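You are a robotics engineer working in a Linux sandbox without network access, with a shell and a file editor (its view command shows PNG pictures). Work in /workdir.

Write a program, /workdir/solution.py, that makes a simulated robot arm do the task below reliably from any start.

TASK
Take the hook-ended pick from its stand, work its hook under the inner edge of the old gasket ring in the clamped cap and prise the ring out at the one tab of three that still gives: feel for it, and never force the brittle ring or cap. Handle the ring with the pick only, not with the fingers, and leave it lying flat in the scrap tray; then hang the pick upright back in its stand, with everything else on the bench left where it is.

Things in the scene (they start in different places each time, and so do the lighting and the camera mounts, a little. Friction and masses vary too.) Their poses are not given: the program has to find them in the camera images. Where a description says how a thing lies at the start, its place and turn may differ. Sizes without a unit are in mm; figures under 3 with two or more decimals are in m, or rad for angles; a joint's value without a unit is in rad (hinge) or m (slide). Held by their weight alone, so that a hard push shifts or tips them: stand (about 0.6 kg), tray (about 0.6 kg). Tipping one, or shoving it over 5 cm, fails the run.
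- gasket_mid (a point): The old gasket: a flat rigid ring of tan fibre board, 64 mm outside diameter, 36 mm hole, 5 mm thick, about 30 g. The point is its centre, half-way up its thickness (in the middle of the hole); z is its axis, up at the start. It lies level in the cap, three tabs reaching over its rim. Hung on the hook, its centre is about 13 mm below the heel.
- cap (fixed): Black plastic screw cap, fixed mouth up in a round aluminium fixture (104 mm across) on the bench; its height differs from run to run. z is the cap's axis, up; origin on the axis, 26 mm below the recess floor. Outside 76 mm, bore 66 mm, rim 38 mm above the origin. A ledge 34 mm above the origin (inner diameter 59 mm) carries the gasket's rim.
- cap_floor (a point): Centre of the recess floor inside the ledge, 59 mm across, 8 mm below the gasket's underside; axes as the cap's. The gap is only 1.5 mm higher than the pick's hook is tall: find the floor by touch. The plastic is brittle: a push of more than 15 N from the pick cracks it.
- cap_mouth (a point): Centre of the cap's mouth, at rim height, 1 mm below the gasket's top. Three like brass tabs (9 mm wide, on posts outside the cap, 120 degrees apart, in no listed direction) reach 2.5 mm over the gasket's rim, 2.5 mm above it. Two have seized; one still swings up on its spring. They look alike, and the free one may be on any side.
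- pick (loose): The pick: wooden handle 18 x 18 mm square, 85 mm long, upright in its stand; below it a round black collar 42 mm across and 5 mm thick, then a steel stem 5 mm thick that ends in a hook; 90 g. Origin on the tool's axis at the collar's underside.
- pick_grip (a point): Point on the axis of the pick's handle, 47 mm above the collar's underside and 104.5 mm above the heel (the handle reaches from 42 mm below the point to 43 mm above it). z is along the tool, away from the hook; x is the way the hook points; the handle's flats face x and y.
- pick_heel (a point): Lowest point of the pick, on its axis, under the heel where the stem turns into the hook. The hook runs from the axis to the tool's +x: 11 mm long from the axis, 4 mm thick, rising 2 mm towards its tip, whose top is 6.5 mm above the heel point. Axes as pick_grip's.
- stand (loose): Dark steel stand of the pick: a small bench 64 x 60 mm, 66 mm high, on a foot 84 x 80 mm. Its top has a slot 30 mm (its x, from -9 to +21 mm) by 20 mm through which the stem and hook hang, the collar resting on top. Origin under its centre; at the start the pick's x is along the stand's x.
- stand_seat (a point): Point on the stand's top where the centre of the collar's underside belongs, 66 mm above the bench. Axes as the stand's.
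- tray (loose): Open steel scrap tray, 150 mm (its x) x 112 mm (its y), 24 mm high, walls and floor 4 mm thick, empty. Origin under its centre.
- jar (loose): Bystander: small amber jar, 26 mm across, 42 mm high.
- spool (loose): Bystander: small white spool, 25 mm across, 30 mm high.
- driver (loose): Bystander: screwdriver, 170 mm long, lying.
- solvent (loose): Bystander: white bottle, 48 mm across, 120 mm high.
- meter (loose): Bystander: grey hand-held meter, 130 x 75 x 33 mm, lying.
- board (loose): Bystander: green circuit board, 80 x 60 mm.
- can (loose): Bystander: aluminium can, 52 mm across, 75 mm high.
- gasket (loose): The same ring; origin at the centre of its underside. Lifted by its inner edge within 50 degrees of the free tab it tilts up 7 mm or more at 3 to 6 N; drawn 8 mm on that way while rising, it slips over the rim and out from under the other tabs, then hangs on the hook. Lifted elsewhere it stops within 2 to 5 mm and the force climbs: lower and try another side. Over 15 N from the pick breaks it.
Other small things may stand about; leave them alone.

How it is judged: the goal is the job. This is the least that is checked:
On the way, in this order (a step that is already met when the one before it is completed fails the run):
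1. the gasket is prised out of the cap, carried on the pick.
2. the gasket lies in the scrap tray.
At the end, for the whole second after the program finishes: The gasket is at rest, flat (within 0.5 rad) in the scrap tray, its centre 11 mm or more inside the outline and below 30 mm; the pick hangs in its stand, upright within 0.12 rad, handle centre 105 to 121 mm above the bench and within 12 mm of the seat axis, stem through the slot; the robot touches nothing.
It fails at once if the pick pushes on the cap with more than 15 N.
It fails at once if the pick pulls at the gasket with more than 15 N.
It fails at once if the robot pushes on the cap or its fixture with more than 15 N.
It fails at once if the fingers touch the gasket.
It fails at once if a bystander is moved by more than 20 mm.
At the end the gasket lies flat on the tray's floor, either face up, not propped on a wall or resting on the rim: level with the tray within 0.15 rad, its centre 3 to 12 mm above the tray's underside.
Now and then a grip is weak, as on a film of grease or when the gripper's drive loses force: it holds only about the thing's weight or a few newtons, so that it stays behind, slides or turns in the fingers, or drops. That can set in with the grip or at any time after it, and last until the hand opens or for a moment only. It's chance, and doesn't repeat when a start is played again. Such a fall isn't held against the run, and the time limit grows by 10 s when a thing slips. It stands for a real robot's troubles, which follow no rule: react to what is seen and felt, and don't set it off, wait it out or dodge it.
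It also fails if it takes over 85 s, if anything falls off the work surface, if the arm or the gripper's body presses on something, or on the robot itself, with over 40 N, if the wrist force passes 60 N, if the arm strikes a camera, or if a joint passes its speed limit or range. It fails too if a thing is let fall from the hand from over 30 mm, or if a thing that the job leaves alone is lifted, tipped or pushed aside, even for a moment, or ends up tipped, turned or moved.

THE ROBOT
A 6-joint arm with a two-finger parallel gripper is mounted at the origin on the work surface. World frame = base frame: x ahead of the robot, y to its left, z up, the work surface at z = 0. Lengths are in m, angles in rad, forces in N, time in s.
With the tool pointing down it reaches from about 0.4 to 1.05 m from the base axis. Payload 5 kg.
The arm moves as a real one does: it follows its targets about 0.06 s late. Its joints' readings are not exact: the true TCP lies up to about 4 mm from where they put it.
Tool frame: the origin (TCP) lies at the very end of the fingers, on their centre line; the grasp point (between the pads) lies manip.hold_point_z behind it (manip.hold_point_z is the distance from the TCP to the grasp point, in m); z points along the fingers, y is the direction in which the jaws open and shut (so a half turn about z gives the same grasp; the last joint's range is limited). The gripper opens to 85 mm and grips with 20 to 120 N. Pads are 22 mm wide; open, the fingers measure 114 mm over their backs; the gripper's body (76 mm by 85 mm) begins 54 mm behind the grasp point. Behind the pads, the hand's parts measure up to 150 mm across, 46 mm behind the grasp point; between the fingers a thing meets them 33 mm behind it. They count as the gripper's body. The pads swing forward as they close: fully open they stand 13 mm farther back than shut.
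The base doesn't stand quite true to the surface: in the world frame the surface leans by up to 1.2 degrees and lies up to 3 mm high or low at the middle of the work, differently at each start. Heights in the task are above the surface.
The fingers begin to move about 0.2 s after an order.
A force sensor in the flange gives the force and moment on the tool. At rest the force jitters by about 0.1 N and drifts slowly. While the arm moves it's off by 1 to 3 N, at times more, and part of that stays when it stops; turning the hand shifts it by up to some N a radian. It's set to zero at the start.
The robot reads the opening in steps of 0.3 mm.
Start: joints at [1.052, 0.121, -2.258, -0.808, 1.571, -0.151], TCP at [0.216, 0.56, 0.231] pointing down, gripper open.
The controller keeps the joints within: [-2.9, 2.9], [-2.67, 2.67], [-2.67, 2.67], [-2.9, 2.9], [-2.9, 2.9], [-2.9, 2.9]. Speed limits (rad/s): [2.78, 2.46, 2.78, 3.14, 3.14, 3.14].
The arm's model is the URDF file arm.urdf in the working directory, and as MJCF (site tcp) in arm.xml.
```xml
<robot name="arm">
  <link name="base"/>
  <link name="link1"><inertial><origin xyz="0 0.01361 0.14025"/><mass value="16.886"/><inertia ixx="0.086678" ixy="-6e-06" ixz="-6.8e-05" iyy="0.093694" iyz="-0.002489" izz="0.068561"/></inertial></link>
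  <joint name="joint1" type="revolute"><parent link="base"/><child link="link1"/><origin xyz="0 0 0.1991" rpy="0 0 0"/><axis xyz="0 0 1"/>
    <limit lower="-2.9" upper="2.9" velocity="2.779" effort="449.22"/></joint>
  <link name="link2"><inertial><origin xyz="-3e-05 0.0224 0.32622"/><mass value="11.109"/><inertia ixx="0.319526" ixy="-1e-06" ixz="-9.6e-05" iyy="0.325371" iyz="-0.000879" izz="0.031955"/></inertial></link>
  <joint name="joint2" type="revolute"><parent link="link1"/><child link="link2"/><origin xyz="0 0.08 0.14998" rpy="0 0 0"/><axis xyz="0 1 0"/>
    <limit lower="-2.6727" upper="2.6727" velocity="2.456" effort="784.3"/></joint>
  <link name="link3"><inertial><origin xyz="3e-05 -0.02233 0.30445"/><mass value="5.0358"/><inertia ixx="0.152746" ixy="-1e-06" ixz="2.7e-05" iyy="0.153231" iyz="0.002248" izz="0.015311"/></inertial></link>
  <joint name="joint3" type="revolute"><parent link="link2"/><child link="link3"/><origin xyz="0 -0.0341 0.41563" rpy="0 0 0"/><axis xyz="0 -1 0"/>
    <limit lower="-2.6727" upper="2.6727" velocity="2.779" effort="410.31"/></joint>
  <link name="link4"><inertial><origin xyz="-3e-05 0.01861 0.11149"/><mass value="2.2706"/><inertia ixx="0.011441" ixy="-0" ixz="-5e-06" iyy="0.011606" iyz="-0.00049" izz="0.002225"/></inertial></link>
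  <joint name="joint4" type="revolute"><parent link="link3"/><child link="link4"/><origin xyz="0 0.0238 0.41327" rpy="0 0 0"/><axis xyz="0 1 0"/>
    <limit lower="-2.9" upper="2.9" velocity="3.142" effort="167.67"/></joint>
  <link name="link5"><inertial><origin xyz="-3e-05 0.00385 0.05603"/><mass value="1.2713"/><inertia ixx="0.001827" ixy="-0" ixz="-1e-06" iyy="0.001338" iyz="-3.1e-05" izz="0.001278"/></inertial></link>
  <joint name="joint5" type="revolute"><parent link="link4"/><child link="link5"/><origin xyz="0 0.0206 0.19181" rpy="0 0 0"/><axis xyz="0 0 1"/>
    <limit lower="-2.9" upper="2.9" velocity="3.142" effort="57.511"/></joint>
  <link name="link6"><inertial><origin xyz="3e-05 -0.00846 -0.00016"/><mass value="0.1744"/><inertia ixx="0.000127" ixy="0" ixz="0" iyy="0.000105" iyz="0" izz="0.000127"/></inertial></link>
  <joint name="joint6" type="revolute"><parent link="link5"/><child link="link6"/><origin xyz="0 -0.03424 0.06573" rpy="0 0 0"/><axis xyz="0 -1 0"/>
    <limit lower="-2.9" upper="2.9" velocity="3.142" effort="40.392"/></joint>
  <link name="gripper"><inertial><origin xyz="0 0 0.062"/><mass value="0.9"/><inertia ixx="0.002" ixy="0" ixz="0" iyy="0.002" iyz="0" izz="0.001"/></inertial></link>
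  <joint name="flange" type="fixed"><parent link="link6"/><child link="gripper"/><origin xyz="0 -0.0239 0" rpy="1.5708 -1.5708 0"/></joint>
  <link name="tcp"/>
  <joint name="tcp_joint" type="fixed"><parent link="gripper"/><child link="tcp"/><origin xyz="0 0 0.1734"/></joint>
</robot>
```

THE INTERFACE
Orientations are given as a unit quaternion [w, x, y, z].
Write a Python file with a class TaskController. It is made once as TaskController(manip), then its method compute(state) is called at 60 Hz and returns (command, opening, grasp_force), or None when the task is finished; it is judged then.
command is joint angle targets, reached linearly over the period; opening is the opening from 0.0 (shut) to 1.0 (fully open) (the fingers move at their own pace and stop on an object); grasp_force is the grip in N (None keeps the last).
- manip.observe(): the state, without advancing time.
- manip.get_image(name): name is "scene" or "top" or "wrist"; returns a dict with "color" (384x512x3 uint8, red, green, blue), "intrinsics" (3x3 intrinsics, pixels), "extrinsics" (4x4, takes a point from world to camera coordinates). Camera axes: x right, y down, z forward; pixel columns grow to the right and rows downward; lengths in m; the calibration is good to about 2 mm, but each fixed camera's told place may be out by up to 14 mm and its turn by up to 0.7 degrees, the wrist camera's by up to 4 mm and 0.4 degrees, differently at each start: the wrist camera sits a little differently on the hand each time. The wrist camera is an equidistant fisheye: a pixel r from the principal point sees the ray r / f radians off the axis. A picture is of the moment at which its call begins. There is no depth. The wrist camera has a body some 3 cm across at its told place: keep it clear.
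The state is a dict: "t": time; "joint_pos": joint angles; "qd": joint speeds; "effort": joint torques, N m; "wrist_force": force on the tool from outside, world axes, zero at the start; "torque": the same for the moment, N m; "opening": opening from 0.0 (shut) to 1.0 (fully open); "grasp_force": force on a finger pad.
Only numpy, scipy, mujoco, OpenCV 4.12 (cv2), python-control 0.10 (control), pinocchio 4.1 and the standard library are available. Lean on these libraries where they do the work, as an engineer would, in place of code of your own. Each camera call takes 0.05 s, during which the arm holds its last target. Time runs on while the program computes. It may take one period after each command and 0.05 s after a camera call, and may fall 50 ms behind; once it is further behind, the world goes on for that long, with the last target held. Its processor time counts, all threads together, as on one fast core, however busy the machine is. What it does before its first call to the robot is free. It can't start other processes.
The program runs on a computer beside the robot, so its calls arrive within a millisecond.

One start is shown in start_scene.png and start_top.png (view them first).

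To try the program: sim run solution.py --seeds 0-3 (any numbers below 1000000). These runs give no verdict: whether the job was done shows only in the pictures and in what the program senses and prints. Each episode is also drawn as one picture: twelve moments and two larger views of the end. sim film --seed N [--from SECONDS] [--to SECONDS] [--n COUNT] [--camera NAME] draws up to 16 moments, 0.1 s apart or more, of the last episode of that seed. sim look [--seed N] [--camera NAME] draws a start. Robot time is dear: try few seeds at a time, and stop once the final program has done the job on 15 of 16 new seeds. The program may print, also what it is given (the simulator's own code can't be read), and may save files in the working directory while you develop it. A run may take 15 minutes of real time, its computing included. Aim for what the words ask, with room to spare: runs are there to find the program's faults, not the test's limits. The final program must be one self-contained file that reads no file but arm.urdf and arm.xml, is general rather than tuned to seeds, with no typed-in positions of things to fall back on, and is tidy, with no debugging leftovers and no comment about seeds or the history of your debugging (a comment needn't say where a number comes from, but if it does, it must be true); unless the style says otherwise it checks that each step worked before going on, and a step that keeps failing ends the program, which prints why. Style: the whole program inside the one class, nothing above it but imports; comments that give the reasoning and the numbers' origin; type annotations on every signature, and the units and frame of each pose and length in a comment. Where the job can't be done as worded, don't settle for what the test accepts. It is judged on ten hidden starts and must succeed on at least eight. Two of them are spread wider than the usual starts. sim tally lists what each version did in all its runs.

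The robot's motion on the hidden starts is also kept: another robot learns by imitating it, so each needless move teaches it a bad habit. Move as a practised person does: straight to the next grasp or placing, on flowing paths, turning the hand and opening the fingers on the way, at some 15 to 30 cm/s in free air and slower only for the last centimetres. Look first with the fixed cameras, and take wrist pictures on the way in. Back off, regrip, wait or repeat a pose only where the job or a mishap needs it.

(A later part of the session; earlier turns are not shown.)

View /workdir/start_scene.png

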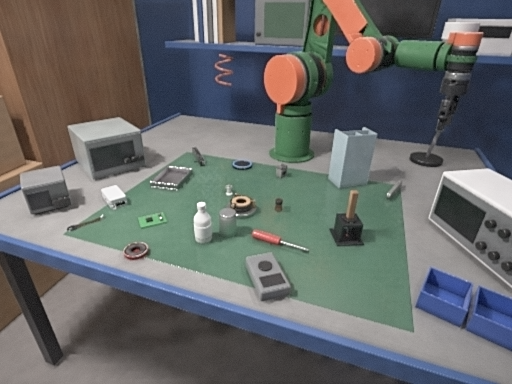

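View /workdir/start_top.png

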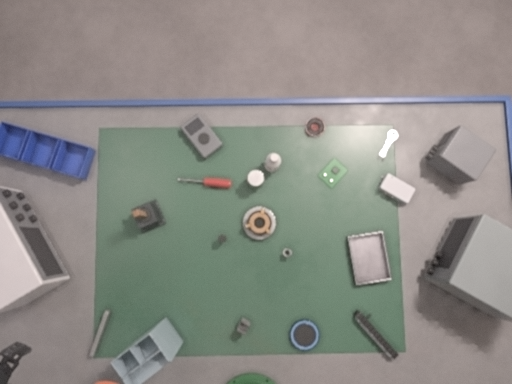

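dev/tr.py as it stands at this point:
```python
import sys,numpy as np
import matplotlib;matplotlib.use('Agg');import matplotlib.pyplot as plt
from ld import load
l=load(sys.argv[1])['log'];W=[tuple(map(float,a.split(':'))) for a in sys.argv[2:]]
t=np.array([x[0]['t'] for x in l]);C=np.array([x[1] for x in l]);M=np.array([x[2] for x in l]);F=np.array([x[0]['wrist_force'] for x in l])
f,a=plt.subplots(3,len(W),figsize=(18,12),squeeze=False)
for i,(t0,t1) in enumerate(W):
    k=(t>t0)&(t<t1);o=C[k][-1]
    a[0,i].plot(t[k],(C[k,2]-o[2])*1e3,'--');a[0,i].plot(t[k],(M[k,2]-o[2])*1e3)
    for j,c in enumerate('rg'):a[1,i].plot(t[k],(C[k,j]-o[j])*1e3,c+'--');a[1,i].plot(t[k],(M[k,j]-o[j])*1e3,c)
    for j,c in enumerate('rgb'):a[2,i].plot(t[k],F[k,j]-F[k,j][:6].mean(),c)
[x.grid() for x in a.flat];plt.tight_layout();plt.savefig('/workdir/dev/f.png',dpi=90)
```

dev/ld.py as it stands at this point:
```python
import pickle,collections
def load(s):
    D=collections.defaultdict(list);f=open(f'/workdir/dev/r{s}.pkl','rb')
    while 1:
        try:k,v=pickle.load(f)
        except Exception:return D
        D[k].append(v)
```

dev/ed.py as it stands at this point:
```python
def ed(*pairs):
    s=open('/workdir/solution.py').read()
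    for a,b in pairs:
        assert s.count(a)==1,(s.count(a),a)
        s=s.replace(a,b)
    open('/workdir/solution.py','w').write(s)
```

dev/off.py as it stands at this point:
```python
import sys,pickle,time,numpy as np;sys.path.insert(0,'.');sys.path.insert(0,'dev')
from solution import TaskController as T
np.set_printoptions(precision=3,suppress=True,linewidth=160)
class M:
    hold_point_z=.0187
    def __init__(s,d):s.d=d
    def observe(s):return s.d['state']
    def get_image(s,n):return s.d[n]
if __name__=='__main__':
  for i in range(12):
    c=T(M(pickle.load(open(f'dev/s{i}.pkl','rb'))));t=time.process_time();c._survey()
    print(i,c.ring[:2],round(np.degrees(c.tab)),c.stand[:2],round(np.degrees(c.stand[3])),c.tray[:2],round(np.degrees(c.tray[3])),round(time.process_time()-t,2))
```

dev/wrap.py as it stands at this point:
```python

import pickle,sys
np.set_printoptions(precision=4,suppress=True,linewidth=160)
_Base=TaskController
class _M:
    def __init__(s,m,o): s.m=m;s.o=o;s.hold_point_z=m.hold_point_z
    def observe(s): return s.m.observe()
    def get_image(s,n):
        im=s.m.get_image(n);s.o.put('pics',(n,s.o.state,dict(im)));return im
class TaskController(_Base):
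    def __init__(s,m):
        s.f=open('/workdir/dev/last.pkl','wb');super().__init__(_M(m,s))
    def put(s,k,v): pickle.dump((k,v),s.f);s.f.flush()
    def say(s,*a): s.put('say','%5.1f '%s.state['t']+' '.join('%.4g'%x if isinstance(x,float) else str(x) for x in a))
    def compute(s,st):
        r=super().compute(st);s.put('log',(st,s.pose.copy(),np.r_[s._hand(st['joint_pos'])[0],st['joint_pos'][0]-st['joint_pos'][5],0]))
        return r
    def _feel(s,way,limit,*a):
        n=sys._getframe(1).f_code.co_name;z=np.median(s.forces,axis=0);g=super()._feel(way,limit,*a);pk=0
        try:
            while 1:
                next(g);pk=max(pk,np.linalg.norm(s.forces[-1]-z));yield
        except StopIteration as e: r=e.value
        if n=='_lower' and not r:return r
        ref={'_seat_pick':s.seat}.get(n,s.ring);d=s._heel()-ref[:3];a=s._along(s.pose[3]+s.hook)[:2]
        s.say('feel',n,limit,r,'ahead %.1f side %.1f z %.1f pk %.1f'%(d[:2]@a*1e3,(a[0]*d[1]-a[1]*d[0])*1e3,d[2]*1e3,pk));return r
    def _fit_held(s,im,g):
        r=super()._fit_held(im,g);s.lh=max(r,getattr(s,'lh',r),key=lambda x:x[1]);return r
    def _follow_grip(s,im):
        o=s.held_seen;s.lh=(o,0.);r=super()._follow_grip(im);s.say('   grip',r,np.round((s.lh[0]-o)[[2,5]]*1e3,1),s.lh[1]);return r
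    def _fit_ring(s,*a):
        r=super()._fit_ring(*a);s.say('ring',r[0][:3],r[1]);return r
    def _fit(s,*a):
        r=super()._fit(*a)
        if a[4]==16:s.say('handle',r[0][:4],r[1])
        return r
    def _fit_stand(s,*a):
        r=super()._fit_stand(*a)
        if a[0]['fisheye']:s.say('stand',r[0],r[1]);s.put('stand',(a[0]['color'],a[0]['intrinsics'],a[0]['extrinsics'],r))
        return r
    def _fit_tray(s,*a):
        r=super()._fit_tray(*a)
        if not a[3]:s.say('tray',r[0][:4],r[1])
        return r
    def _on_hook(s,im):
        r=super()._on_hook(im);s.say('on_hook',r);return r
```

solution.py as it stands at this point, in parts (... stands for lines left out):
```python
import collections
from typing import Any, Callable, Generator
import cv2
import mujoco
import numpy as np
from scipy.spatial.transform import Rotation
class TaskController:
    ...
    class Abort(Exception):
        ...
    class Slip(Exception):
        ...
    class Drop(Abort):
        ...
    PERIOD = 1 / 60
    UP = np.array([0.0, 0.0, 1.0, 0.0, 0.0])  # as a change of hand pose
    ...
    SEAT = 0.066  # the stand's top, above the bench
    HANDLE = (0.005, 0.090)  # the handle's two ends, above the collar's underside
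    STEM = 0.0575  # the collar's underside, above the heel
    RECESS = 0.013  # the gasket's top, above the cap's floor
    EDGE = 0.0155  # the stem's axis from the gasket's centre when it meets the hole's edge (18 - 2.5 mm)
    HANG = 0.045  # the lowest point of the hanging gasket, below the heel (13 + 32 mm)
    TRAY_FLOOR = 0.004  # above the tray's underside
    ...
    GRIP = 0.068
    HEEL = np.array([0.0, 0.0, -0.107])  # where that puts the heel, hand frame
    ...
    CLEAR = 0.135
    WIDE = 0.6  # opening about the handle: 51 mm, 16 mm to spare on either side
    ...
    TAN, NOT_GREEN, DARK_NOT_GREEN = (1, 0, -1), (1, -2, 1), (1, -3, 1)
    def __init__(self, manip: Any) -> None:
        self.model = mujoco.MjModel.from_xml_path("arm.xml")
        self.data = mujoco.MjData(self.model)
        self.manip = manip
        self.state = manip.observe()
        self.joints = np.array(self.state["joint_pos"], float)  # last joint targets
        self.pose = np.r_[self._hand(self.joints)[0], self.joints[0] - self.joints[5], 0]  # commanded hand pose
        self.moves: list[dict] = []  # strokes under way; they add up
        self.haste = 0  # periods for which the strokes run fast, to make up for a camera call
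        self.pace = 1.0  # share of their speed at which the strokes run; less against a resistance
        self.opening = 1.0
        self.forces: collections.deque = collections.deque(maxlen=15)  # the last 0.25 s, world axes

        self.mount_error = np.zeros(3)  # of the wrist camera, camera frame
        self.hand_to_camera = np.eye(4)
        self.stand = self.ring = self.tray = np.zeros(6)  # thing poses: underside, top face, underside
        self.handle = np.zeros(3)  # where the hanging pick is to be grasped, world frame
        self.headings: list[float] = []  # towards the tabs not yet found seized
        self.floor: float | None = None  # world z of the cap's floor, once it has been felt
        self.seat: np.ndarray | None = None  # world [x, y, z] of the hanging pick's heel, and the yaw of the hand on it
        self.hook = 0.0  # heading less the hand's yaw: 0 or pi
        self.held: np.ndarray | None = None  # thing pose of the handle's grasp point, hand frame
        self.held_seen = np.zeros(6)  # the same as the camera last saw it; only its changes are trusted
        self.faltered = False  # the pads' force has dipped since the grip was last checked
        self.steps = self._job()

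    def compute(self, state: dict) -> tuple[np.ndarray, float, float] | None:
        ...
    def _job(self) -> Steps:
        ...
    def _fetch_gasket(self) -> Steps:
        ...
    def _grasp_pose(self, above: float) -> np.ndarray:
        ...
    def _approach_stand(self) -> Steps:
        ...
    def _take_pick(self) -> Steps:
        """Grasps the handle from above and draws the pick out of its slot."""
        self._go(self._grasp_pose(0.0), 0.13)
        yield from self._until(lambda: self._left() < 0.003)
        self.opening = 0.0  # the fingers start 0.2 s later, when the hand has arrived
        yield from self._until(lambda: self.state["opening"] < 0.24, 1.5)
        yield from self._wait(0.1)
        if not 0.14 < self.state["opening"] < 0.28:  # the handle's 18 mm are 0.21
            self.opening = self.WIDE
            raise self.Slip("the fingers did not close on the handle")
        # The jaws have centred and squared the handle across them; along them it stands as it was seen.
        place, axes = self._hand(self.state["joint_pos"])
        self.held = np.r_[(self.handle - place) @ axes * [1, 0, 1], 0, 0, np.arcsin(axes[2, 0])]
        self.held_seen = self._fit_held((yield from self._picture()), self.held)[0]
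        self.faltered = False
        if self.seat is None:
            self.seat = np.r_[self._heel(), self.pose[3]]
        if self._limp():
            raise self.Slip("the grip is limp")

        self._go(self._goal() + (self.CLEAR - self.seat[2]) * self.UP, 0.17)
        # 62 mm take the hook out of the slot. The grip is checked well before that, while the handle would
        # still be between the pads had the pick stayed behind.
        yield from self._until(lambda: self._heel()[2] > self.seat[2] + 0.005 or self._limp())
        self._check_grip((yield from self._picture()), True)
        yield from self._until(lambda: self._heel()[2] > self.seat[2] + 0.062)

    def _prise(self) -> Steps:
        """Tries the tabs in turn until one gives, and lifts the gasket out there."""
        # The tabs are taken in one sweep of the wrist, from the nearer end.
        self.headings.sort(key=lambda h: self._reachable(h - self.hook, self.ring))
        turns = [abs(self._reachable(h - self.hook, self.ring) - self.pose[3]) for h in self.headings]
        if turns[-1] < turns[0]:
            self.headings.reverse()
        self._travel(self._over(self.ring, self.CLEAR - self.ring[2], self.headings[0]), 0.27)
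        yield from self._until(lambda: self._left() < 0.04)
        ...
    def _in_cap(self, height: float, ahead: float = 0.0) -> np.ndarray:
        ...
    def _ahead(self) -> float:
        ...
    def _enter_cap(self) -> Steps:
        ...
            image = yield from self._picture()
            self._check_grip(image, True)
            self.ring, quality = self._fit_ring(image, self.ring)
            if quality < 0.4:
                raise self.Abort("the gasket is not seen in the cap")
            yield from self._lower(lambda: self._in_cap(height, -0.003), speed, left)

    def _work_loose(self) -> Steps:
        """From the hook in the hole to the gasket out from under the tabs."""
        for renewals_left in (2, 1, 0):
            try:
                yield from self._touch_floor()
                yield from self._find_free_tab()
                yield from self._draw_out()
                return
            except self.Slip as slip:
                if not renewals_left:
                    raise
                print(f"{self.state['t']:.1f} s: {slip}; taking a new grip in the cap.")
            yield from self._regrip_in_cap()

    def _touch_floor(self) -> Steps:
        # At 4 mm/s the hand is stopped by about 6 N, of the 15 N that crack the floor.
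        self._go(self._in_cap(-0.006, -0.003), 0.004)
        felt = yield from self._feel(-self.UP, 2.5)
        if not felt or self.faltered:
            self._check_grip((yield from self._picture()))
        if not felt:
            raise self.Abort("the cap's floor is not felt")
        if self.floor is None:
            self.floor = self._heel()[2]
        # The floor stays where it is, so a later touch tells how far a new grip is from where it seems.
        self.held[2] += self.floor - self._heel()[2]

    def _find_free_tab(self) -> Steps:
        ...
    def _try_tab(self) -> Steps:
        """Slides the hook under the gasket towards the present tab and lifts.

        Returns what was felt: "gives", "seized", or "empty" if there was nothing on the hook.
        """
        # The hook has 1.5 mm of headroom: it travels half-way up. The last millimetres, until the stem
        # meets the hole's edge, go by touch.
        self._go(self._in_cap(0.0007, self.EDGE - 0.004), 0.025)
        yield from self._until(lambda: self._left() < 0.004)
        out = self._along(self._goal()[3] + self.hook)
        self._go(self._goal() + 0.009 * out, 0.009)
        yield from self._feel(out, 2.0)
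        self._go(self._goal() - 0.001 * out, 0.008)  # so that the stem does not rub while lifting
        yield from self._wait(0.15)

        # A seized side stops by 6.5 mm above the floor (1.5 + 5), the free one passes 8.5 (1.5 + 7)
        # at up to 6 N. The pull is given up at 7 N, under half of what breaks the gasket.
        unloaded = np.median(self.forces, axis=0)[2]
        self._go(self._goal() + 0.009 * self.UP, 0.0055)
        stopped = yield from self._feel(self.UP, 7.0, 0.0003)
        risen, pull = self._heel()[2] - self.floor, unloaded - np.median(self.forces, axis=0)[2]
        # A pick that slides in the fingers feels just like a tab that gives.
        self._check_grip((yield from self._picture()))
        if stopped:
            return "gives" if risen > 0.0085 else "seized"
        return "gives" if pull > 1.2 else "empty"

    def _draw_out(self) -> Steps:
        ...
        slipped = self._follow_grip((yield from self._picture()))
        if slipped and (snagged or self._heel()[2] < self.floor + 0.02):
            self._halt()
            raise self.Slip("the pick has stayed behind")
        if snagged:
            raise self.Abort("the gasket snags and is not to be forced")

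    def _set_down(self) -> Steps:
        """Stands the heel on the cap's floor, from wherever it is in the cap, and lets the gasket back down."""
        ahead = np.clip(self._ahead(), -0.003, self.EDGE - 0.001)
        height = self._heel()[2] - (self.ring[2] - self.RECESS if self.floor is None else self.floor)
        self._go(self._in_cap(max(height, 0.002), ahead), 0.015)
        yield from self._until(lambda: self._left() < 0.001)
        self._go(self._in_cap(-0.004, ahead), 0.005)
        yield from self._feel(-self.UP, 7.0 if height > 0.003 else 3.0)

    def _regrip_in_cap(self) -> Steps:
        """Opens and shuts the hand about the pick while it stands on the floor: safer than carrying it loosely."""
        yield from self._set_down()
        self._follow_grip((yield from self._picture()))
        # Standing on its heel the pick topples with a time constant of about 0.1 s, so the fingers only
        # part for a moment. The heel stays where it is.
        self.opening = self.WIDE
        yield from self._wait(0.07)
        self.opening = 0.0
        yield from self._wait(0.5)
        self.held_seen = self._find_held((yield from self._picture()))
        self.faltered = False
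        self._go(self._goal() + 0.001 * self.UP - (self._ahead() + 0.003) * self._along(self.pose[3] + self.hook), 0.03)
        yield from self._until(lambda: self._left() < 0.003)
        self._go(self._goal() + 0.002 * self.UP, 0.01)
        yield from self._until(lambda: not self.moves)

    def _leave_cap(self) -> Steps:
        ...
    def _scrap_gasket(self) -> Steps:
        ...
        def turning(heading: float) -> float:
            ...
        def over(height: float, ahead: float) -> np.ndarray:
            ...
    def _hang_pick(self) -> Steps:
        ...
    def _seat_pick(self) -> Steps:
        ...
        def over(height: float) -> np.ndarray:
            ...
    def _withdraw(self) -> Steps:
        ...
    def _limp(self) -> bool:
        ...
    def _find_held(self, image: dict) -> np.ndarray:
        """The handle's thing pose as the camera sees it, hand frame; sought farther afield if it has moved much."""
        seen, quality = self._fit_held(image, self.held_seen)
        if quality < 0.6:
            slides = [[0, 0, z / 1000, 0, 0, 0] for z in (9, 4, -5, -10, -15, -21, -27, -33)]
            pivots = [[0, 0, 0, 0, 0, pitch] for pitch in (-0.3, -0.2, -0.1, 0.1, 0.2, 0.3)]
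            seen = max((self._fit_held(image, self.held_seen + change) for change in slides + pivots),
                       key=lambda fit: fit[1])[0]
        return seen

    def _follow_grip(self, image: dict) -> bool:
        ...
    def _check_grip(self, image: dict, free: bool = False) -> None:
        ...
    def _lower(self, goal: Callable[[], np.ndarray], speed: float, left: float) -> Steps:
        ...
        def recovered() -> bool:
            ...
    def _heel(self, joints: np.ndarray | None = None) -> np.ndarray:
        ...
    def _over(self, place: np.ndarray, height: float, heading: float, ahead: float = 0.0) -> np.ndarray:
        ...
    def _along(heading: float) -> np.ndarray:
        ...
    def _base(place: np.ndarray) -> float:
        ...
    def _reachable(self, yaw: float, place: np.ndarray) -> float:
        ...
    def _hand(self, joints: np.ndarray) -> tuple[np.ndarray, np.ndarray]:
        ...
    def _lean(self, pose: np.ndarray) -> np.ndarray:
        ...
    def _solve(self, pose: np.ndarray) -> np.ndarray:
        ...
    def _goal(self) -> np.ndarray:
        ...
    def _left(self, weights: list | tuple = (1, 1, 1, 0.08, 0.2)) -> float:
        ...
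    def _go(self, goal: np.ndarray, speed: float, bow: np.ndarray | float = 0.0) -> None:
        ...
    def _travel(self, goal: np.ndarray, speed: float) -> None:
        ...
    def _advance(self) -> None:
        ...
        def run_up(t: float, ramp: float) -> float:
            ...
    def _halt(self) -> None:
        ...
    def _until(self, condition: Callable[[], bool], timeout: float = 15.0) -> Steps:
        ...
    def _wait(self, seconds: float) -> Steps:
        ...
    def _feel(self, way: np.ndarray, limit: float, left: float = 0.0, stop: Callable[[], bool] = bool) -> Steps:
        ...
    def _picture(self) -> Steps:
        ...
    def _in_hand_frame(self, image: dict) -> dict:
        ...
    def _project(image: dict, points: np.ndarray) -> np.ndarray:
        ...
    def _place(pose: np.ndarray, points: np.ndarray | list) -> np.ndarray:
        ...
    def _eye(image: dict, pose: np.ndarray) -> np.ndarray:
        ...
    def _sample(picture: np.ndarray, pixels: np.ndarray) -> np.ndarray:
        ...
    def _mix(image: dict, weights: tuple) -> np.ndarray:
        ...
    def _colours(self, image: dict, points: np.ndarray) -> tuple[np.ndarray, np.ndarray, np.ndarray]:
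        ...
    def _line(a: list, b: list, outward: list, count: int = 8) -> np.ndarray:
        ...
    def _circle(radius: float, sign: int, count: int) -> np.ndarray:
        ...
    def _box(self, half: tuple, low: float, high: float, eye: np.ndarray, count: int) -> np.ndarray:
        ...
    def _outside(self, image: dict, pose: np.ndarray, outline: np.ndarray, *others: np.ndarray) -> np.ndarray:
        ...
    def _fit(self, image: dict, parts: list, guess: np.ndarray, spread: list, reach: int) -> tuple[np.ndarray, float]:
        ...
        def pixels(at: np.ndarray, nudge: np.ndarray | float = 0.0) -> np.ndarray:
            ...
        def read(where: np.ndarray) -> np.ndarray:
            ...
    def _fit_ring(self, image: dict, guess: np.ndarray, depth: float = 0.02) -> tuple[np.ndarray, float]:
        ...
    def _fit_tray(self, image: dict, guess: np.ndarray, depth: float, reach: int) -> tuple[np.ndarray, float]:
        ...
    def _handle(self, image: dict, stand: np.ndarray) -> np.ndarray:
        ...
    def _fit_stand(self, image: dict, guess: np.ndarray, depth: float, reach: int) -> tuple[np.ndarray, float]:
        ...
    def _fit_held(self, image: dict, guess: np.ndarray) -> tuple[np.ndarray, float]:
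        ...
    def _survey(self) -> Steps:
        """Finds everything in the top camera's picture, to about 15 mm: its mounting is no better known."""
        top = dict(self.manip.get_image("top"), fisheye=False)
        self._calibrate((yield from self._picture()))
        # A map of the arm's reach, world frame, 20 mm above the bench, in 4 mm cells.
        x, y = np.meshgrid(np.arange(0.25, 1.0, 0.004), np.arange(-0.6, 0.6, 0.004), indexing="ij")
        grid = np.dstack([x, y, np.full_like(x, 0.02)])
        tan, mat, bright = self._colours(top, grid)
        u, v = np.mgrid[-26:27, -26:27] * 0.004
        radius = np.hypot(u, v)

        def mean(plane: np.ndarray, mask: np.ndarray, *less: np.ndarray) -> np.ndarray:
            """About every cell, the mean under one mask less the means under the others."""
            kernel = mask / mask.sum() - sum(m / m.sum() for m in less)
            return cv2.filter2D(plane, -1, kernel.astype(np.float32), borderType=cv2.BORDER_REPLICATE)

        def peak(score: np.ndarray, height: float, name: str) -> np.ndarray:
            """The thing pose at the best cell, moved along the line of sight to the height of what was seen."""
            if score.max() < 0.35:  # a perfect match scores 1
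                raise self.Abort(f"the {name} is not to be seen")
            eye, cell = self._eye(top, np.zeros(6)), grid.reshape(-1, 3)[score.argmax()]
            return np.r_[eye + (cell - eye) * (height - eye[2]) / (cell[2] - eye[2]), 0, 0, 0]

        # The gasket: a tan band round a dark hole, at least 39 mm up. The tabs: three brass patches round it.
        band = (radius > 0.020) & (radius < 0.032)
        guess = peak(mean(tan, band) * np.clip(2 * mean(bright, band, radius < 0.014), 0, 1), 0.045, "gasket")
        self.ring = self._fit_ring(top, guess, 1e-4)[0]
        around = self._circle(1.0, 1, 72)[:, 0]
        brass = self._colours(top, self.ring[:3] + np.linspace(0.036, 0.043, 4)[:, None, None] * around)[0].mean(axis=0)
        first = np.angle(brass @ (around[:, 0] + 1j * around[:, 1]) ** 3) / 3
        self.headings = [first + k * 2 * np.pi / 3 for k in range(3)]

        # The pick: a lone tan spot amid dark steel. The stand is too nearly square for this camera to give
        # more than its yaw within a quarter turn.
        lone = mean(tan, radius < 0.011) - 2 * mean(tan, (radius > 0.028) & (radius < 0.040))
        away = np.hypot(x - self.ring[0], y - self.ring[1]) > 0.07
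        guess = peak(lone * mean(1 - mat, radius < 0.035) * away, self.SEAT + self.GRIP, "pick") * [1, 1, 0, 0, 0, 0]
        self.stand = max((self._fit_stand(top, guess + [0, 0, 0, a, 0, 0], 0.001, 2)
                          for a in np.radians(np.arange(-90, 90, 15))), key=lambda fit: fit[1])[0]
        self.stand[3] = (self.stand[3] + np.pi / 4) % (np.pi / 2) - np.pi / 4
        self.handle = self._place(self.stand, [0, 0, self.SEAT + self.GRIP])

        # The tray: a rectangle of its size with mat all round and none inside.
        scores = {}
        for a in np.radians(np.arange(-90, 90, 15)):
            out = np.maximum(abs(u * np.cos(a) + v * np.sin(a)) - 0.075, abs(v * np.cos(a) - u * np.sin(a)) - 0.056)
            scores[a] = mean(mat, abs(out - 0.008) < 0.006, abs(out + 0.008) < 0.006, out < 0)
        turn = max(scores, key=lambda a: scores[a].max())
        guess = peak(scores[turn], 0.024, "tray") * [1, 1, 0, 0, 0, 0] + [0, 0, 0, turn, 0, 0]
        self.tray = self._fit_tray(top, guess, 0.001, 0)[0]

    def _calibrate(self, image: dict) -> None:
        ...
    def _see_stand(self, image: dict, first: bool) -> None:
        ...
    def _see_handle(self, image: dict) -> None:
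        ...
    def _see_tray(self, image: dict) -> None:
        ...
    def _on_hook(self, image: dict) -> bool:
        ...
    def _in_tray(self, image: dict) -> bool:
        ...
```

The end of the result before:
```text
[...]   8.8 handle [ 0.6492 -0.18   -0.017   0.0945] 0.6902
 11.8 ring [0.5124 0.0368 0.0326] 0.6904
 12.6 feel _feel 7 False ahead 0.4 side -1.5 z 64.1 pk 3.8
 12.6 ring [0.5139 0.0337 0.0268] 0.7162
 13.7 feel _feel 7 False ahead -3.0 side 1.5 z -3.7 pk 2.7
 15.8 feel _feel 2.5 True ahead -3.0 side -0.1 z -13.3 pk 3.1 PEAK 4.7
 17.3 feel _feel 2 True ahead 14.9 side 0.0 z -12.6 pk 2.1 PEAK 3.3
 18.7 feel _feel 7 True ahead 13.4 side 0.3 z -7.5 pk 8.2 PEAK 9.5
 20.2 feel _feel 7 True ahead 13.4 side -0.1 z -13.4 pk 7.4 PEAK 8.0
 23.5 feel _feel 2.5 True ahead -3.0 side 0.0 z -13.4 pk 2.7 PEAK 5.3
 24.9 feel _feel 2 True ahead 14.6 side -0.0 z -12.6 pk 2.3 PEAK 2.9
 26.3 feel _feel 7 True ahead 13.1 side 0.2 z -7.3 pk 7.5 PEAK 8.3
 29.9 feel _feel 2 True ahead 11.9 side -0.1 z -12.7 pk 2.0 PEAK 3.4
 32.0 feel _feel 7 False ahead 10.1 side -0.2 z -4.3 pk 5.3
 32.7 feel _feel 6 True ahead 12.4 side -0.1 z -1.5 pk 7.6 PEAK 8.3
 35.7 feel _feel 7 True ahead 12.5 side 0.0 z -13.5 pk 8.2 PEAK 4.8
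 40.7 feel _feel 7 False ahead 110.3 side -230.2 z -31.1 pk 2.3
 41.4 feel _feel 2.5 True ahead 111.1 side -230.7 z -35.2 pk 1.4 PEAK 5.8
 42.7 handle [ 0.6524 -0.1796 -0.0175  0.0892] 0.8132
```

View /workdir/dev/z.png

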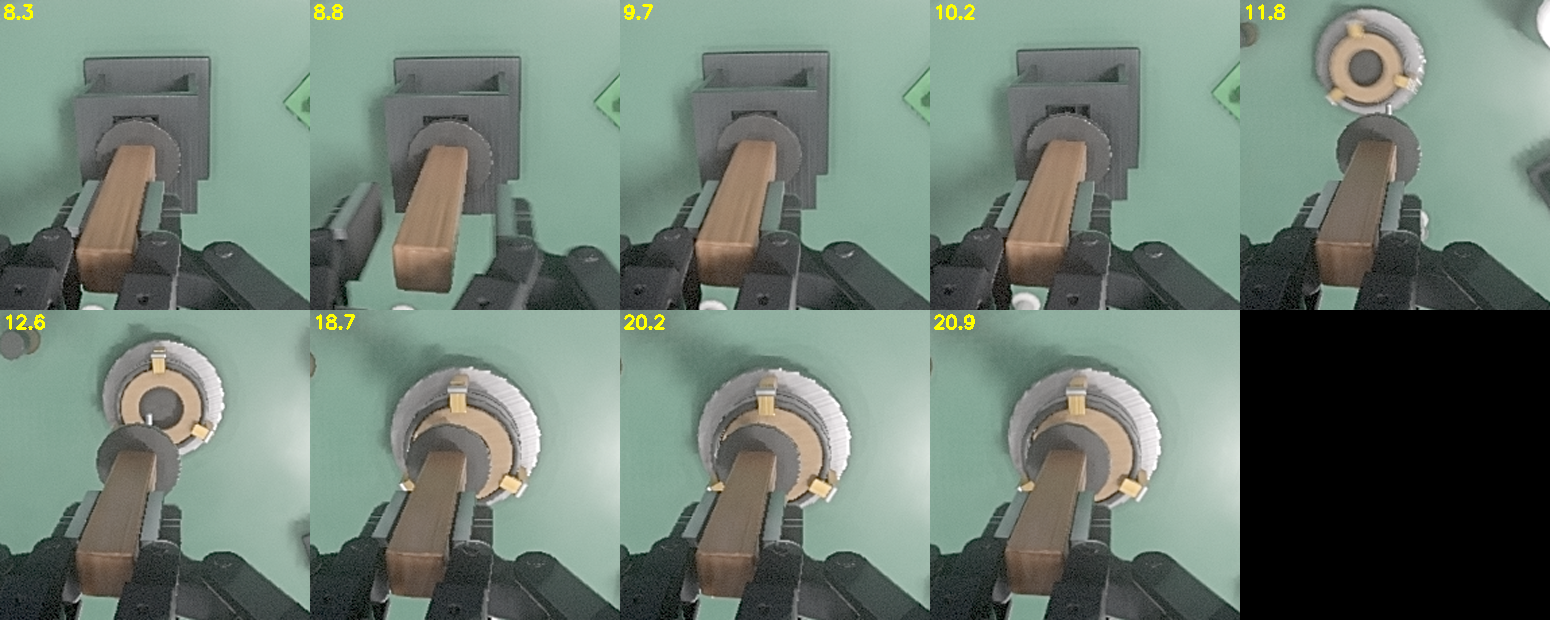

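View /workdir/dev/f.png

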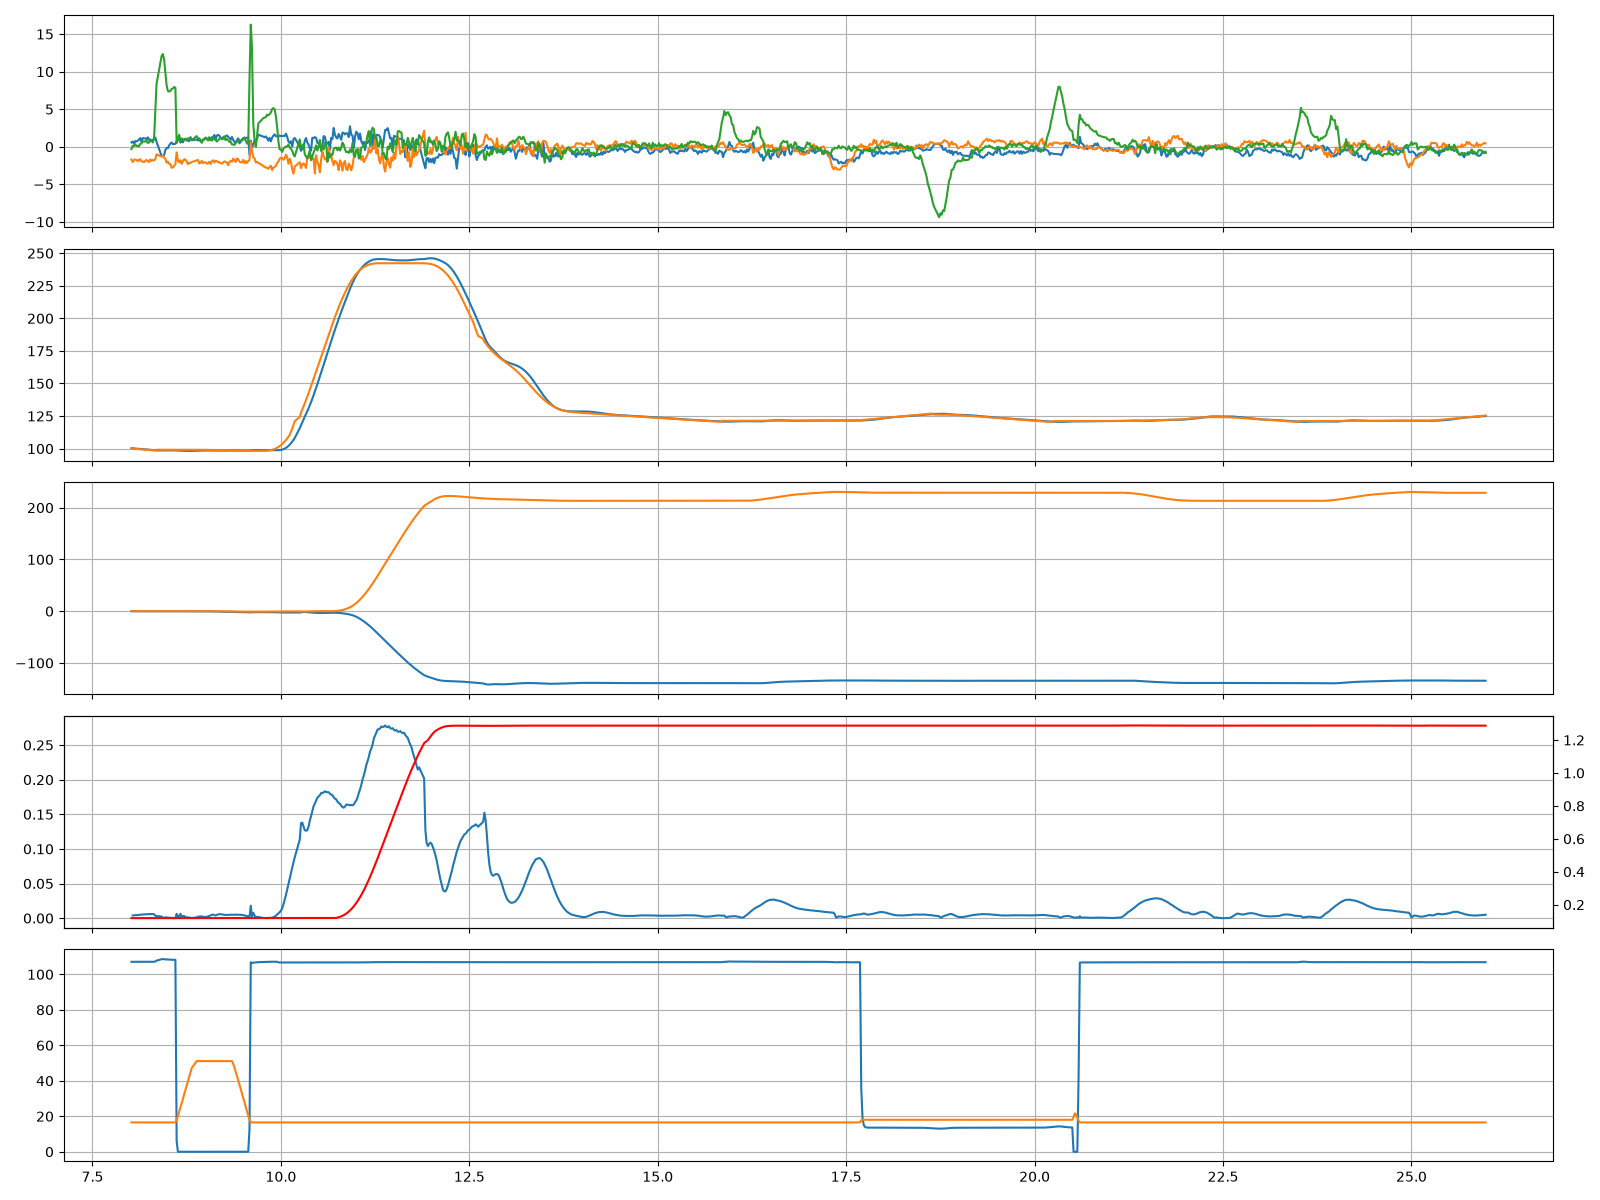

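```bash
cd /workdir; python dev/tr.py 15 5.2:6.6 11.4:13.2 28.5:33.5; cd dev; python - <<'E'
from ld import load
import cv2,numpy as np
D=load(15);print('\n'.join(x for x in D['say'] if 'grip' in x))
ims=[]
for n,s,im in D['pics']:
    if n=='wrist' and (3<s['t']<6.5 or 11<s['t']<13 or 26<s['t']<33):
        v=cv2.resize((255*(im['color'][100:330,110:340]/255)**.7).astype(np.uint8),(520,520),interpolation=cv2.INTER_CUBIC);cv2.putText(v,'%.1f'%s['t'],(3,18),0,.6,(255,255,0),2);ims.append(v)
cv2.imwrite('z.png',np.vstack([np.hstack(ims[i:i+3]) for i in range(0,9,3)])[...,::-1])
E
```

View /workdir/dev/z.png

View /workdir/dev/f.png

```text
  6.1    grip True [-2.2 14.7] 0.8183
  8.3    grip False [ 0.2 -2.5] 0.8525
 10.2    grip False [-0.1  3. ] 0.8313
 11.8    grip False [0.1 0.9] 0.8662
 12.6    grip False [0.2 3.7] 0.837
 18.7    grip False [0.7 6.6] 0.8254
 20.2    grip False [0.6 4. ] 0.8421
 26.3    grip False [ 0.1 -0.5] 0.8359
 32.0    grip False [-0.1 -3.9] 0.8581
 32.7    grip False [-0.3  6.3] 0.8579
 39.5    grip False [ 0.3 -5.8] 0.8585
 41.4    grip False [ 0.1 -3.5] 0.8764
```

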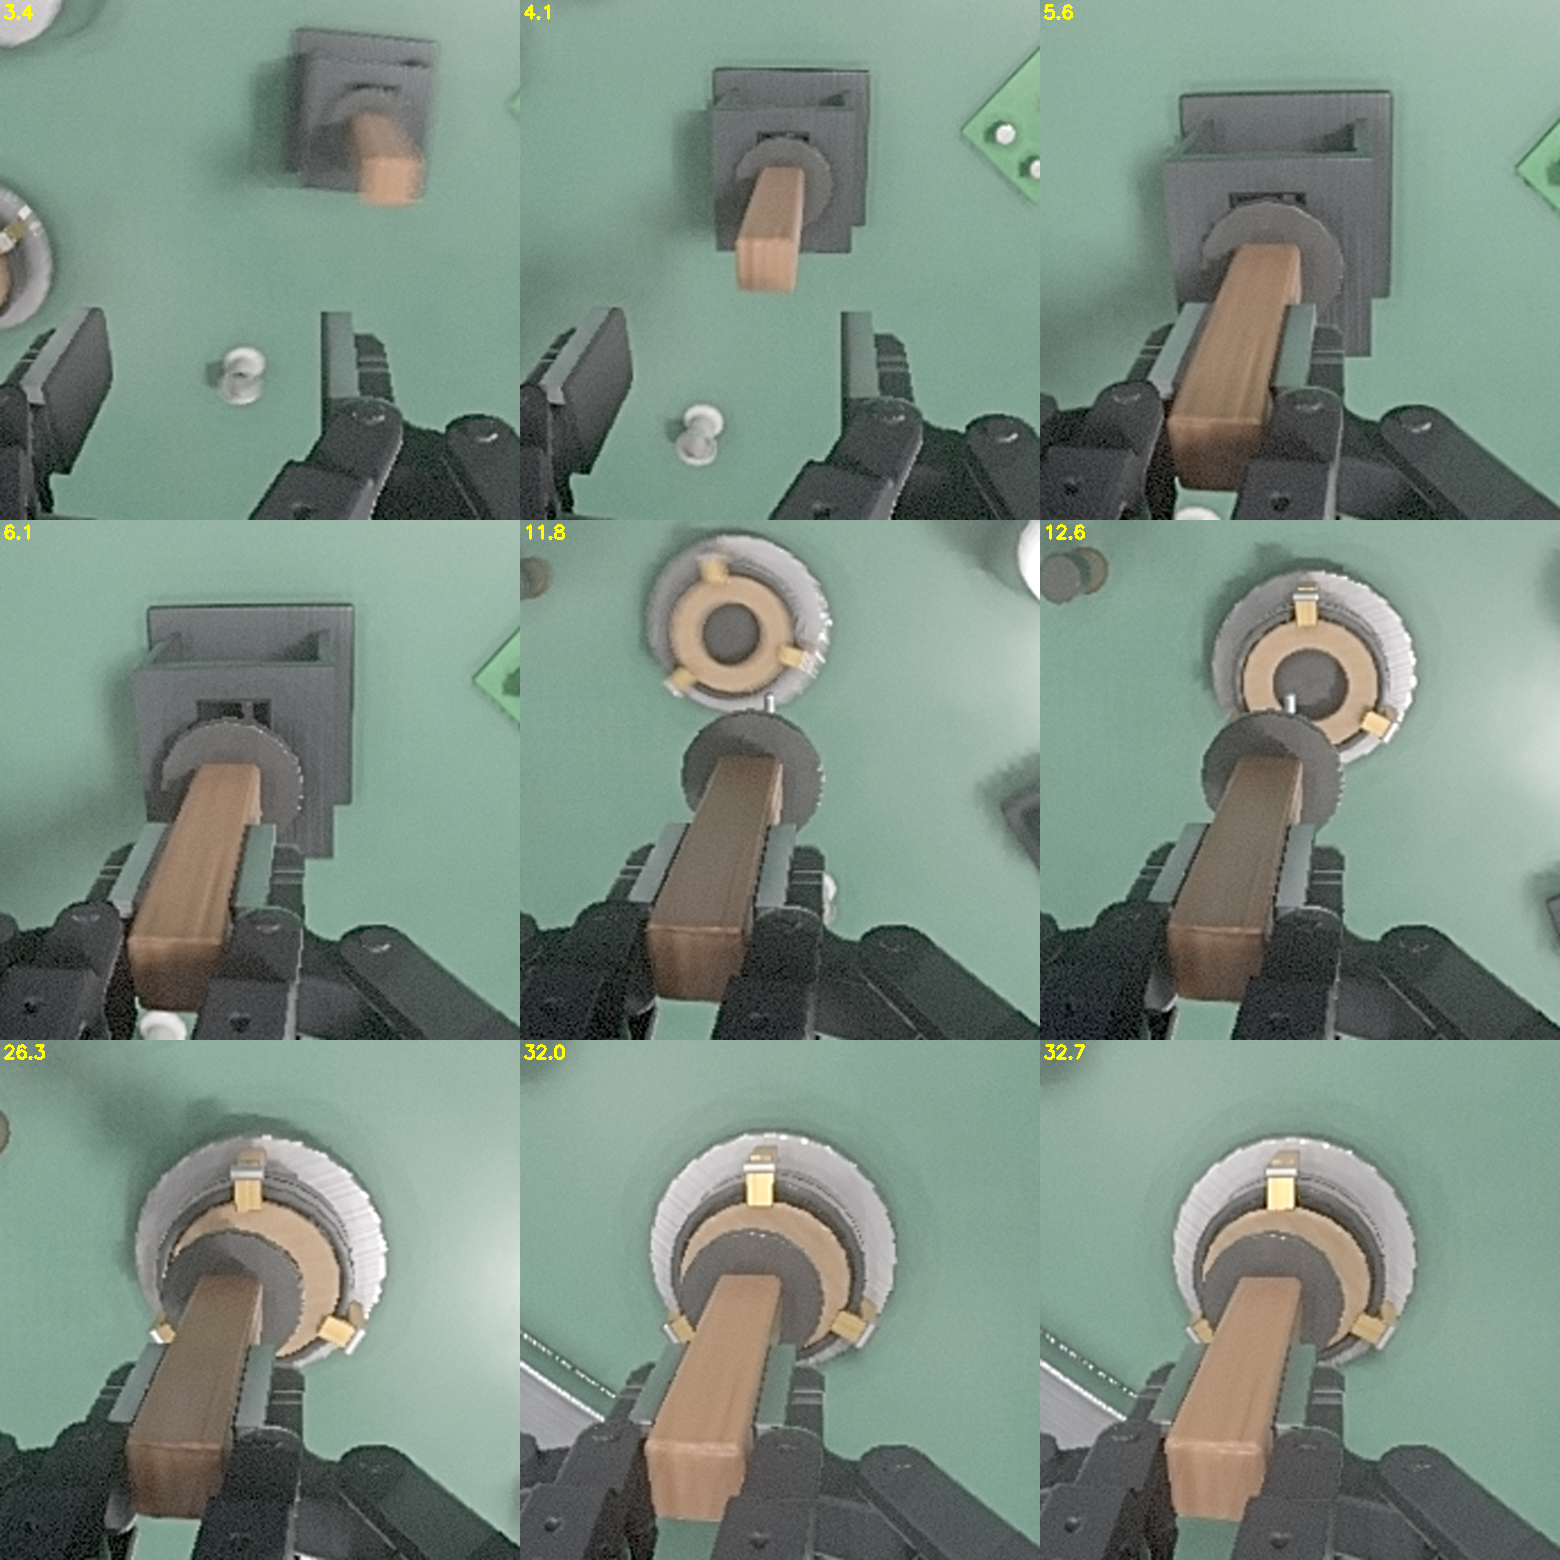

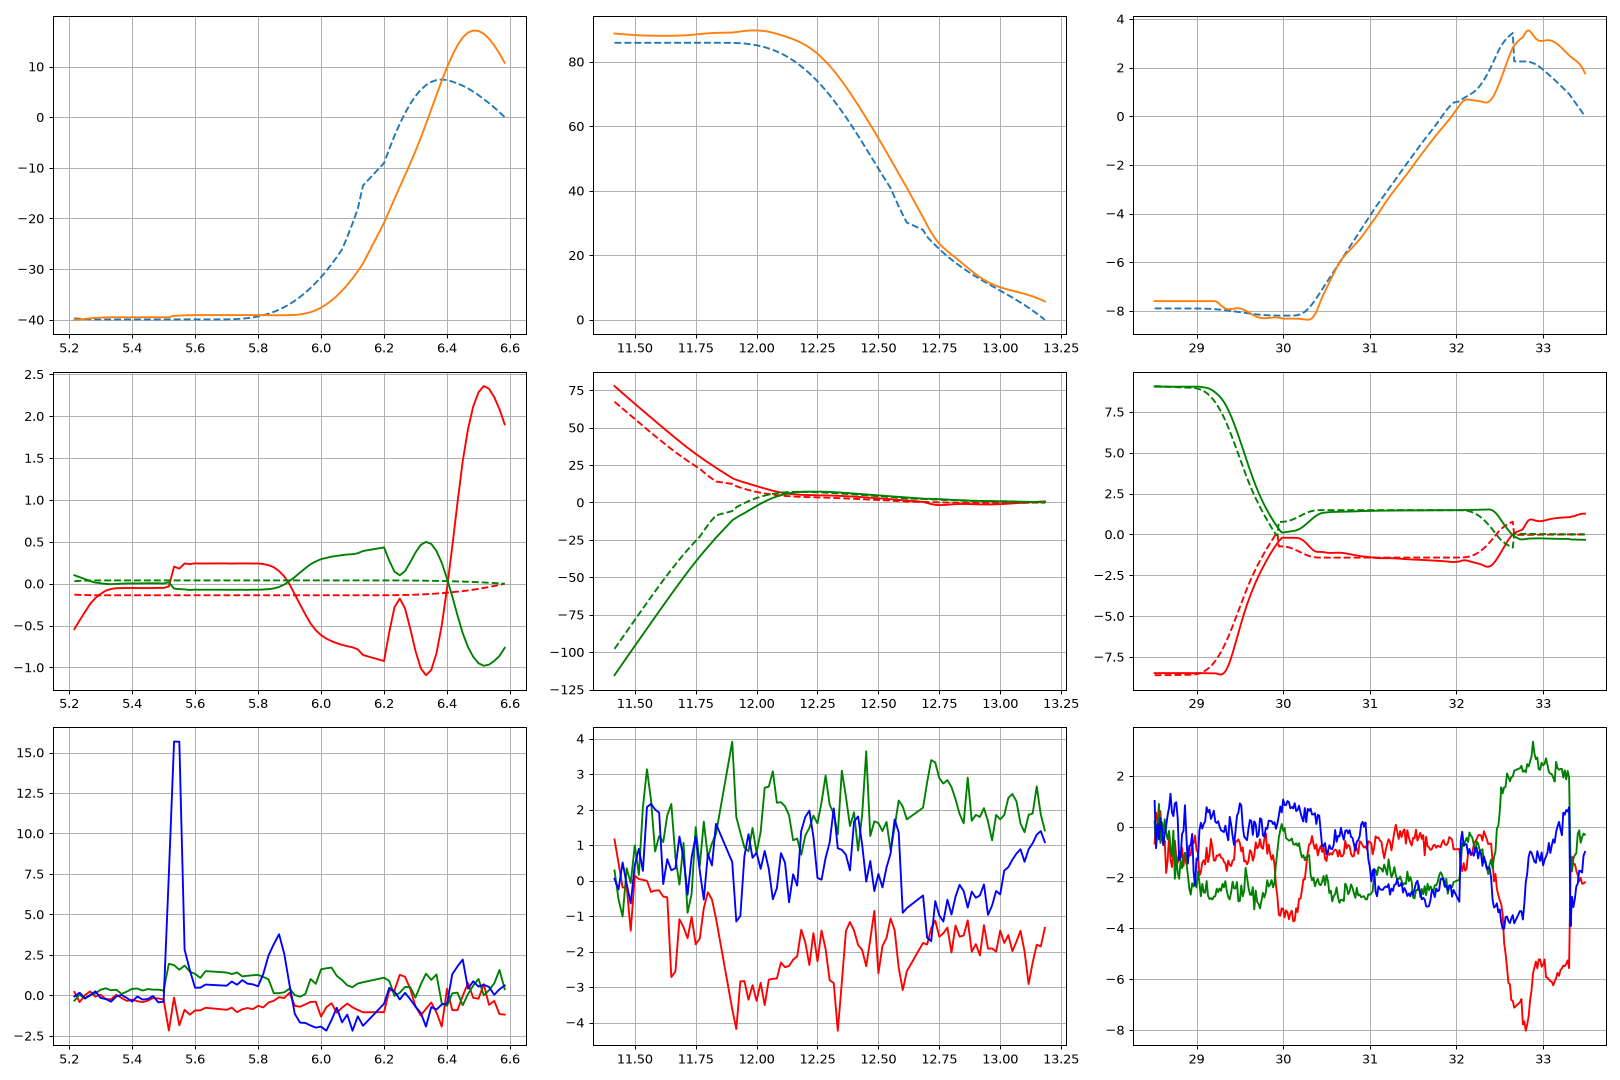

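```bash
cd /workdir; python - <<'E'
import sys;sys.path.insert(0,'dev')
from ed import ed
s=open('solution.py').read()
def between(a,b): return s[s.index(a):s.index(b)]
ed((between('    def _work_loose(','    def _touch_floor('),'''    def _work_loose(self) -> Steps:
        """From the hook in the hole to the gasket out from under the tabs."""
        for renewals_left in (2, 1, 0):
            try:
                yield from self._touch_floor()
                for _ in range(3):
                    yield from self._find_free_tab()
                    if (yield from self._draw_out()):
                        return
                    print(f"{self.state['t']:.1f} s: the gasket snags; letting it down to start afresh.")
                    yield from self._set_down()
                    self._go(self._in_cap(0.0007, self.EDGE - 0.007), 0.02)
                    yield from self._until(lambda: self._left() < 0.001)
                raise self.Abort("the gasket keeps snagging and is not to be forced")
            except self.Slip as slip:
                if not renewals_left:
                    raise
                print(f"{self.state['t']:.1f} s: {slip}; taking a new grip in the cap.")
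            yield from self._regrip_in_cap()

'''),
(between('        self._go(self._goal() - 0.001 * out, 0.008)','    def _set_down('),'''        yield from self._wait(0.1)

        # A seized side stops by 6.5 mm above the floor (1.5 + 5); the free one goes on at up to 6 N. The pull
        # is given up at 7 N, under half of what breaks the gasket. The lift ends at 8 mm, with the stem still
        # holding the gasket out under the tab: higher up the tab slips off its edge and bars the way.
        unloaded = np.median(self.forces, axis=0)[2]
        self._go(self._goal() + 0.0078 * self.UP, 0.0055)
        stopped = yield from self._feel(self.UP, 7.0, 0.0002)
        pull = unloaded - np.median(self.forces, axis=0)[2]
        # A pick that slides in the fingers feels just like a tab that gives.
        self._check_grip((yield from self._picture()))
        self.hook_known |= stopped or pull > 1.2
        return "seized" if stopped else "gives" if self.hook_known else "empty"

    def _draw_out(self) -> Steps:
        """Draws the tilted gasket over the rim, out from under the seized tabs. False if it snags."""
        out = self._along(self.pose[3] + self.hook)
        # The spring's pull, 3 to 6 N, is on the hook already; 5 or 6 N more on top of it is a snag.
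        self._go(self._goal() + 0.0075 * out + 0.0055 * self.UP, 0.012)
        snagged = yield from self._feel(out + 0.7 * self.UP, 6.0, 0.0015)
        if not snagged:
            self._go(self._goal() + 0.015 * self.UP, 0.02)
            snagged = yield from self._feel(self.UP, 5.0, 0.003)
        slipped = self._follow_grip((yield from self._picture()))
        if slipped and (snagged or self._heel()[2] < self.floor + 0.02):
            self._halt()
            raise self.Slip("the pick has stayed behind")
        return not snagged

'''),
('''        self.held: np''','''        self.hook_known = False  # the hook has been felt to catch, so it does point that way
        self.held: np'''),
('yield from self._wait(0.07)','yield from self._wait(0.11)'),
('''        self.held_seen = self._fit_held((yield from self._picture()), self.held)[0]
''','''        self.held_seen = self.held.copy()
        self.held_seen = self._find_held((yield from self._picture()))
'''),
('''                       key=lambda fit: fit[1])[0]
        return seen
''','''                       key=lambda fit: fit[1])[0]
        return self._fit_held(image, seen)[0]
'''),
('if quality < 0.6:','if quality < 0.7:'),
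)
s=open('dev/wrap.py').read()
s=s.replace("        n=sys._getframe(1).f_code.co_name;","        f=sys._getframe(1)\n        while f.f_code.co_name=='_feel':f=f.f_back\n        n=f.f_code.co_name;")
open('dev/wrap.py','w').write(s)
E
cat > dev/v4.py <<'E'
import sys;sys.path.insert(0,'dev')
from off import *
from ld import load
for sd in sys.argv[1:]:
    D=load(sd);P=[p for p in D['pics'] if p[0]=='wrist']
    c=T(M({'state':P[0][1]}));c._calibrate(dict(P[0][2],fisheye=True));ref=None;o=[]
    for n,s,im in P[1:]:
        im=dict(im,fisheye=True)
        if s['opening']>.25:ref=None;continue
        if ref is None:
            alt=[]
            for g in([.002,0,.0187],[-.002,0,.0187],[0,0,.015],[0,0,.0187]):
                c.held_seen=np.r_[g,0,0,0.];ref=c._find_held(im);alt.append(round(c._fit_held(im,ref)[1],2))
            c.held_seen=ref;o.append('\n  REF%s %s'%(np.round(ref*1e3,1),alt))
        else:
            t=time.process_time();x=c._find_held(im);o.append('%.1f/%.0f'%tuple((x-ref)[[2,5]]*1e3)+('!%.2f'%(time.process_time()-t) if time.process_time()-t>.02 else ''))
    print(sd,*o)
E
python dev/v4.py 1 6 7 8 12 13 14 15
```

```text
1 
  REF[ 0.  -0.  19.9  0.  -2.  32.6] [0.88, 0.88, 0.88, 0.88] -20.3/-6!0.03 -24.4/-8!0.03 
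  REF[ 0.   0.  18.8  0.  -3.2 30.4] [0.88, 0.86, 0.87, 0.87] -0.0/-0 -0.2/0 -0.3/-1 -0.3/1 -0.1/-1 -0.2/2 -0.0/2 0.1/8 -0.1/9 -0.1/9 -0.1/8 -0.1/9 -0.1/8 -0.1/5 0.0/5
6 
  REF[-0.  -0.3 18.3 -0.   1.4 29.8] [0.88, 0.91, 0.92, 0.92] 0.1/-0 0.1/-1 0.1/-1 0.3/-2 0.1/-1 0.0/-1 0.0/-1 0.1/-1 0.2/-2 0.3/3 0.3/0 0.1/-1 -0.0/-1
7 
  REF[-0.  -0.2 17.9  0.   2.9 21.6] [0.84, 0.88, 0.87, 0.88] -0.0/-1 0.2/-1 0.3/-3 0.1/1 0.1/3 0.1/2 -0.2/1 -0.1/1 -0.0/1 0.0/1 0.0/1
8 
  REF[-0.  -0.6 19.  -0.   0.4 37.3] [0.84, 0.88, 0.86, 0.85] 0.3/-6 4.3/-5 
  REF[-0.  -0.8 17.9 -0.  -0.  34.6] [0.85, 0.86, 0.85, 0.85] 0.0/3 -0.4/3 -0.3/3 -0.4/3 0.0/-0 -0.4/8 -0.4/8 -0.3/9 -0.1/2 -0.0/8 -0.1/5 0.0/1 0.0/5 -0.0/5 0.1/2 -0.1/1
12 
  REF[-0.  -1.  19.5 -0.   5.2 13.3] [0.79, 0.87, 0.85, 0.85] -0.1/1 -0.3/3 -0.3/4 -0.3/3 -0.3/2 -0.4/2 -0.4/2 -0.2/2 -0.3/2 -0.4/3 -0.1/1 0.0/0
13 
  REF[-0.  -0.1 21.  -0.   0.3 30. ] [0.89, 0.9, 0.89, 0.89] -0.0/-0 0.1/-2 -0.1/-2 -0.0/-0 -0.2/-6 -0.2/-7 -0.2/-8 0.1/-2 -0.1/0 -0.1/-1 -0.1/1 -0.1/-0
14 
  REF[-0.  -0.8 19.1 -0.   3.9 17.2] [0.86, 0.88, 0.87, 0.88] -0.1/-2 -0.3/-3 -0.3/5 -0.2/2 -0.1/4 -0.1/7 -0.1/8 -0.1/7 -0.2/6 -0.2/8 -0.1/7 -0.1/7
15 
  REF[-0.   0.1 21.5  0.   4.3 12. ] [0.83, 0.86, 0.85, 0.85] -0.1/1 0.0/-0 
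  REF[ 0.   1.1 18.2 -0.  -2.3 -9.6] [0.85, 0.89, 0.89, 0.89] -0.1/3 0.1/-0 0.2/3 0.7/6 0.6/3 -0.6/3 -0.5/3 -0.7/1 -0.9/10 -0.2/-2 -0.5/0
```

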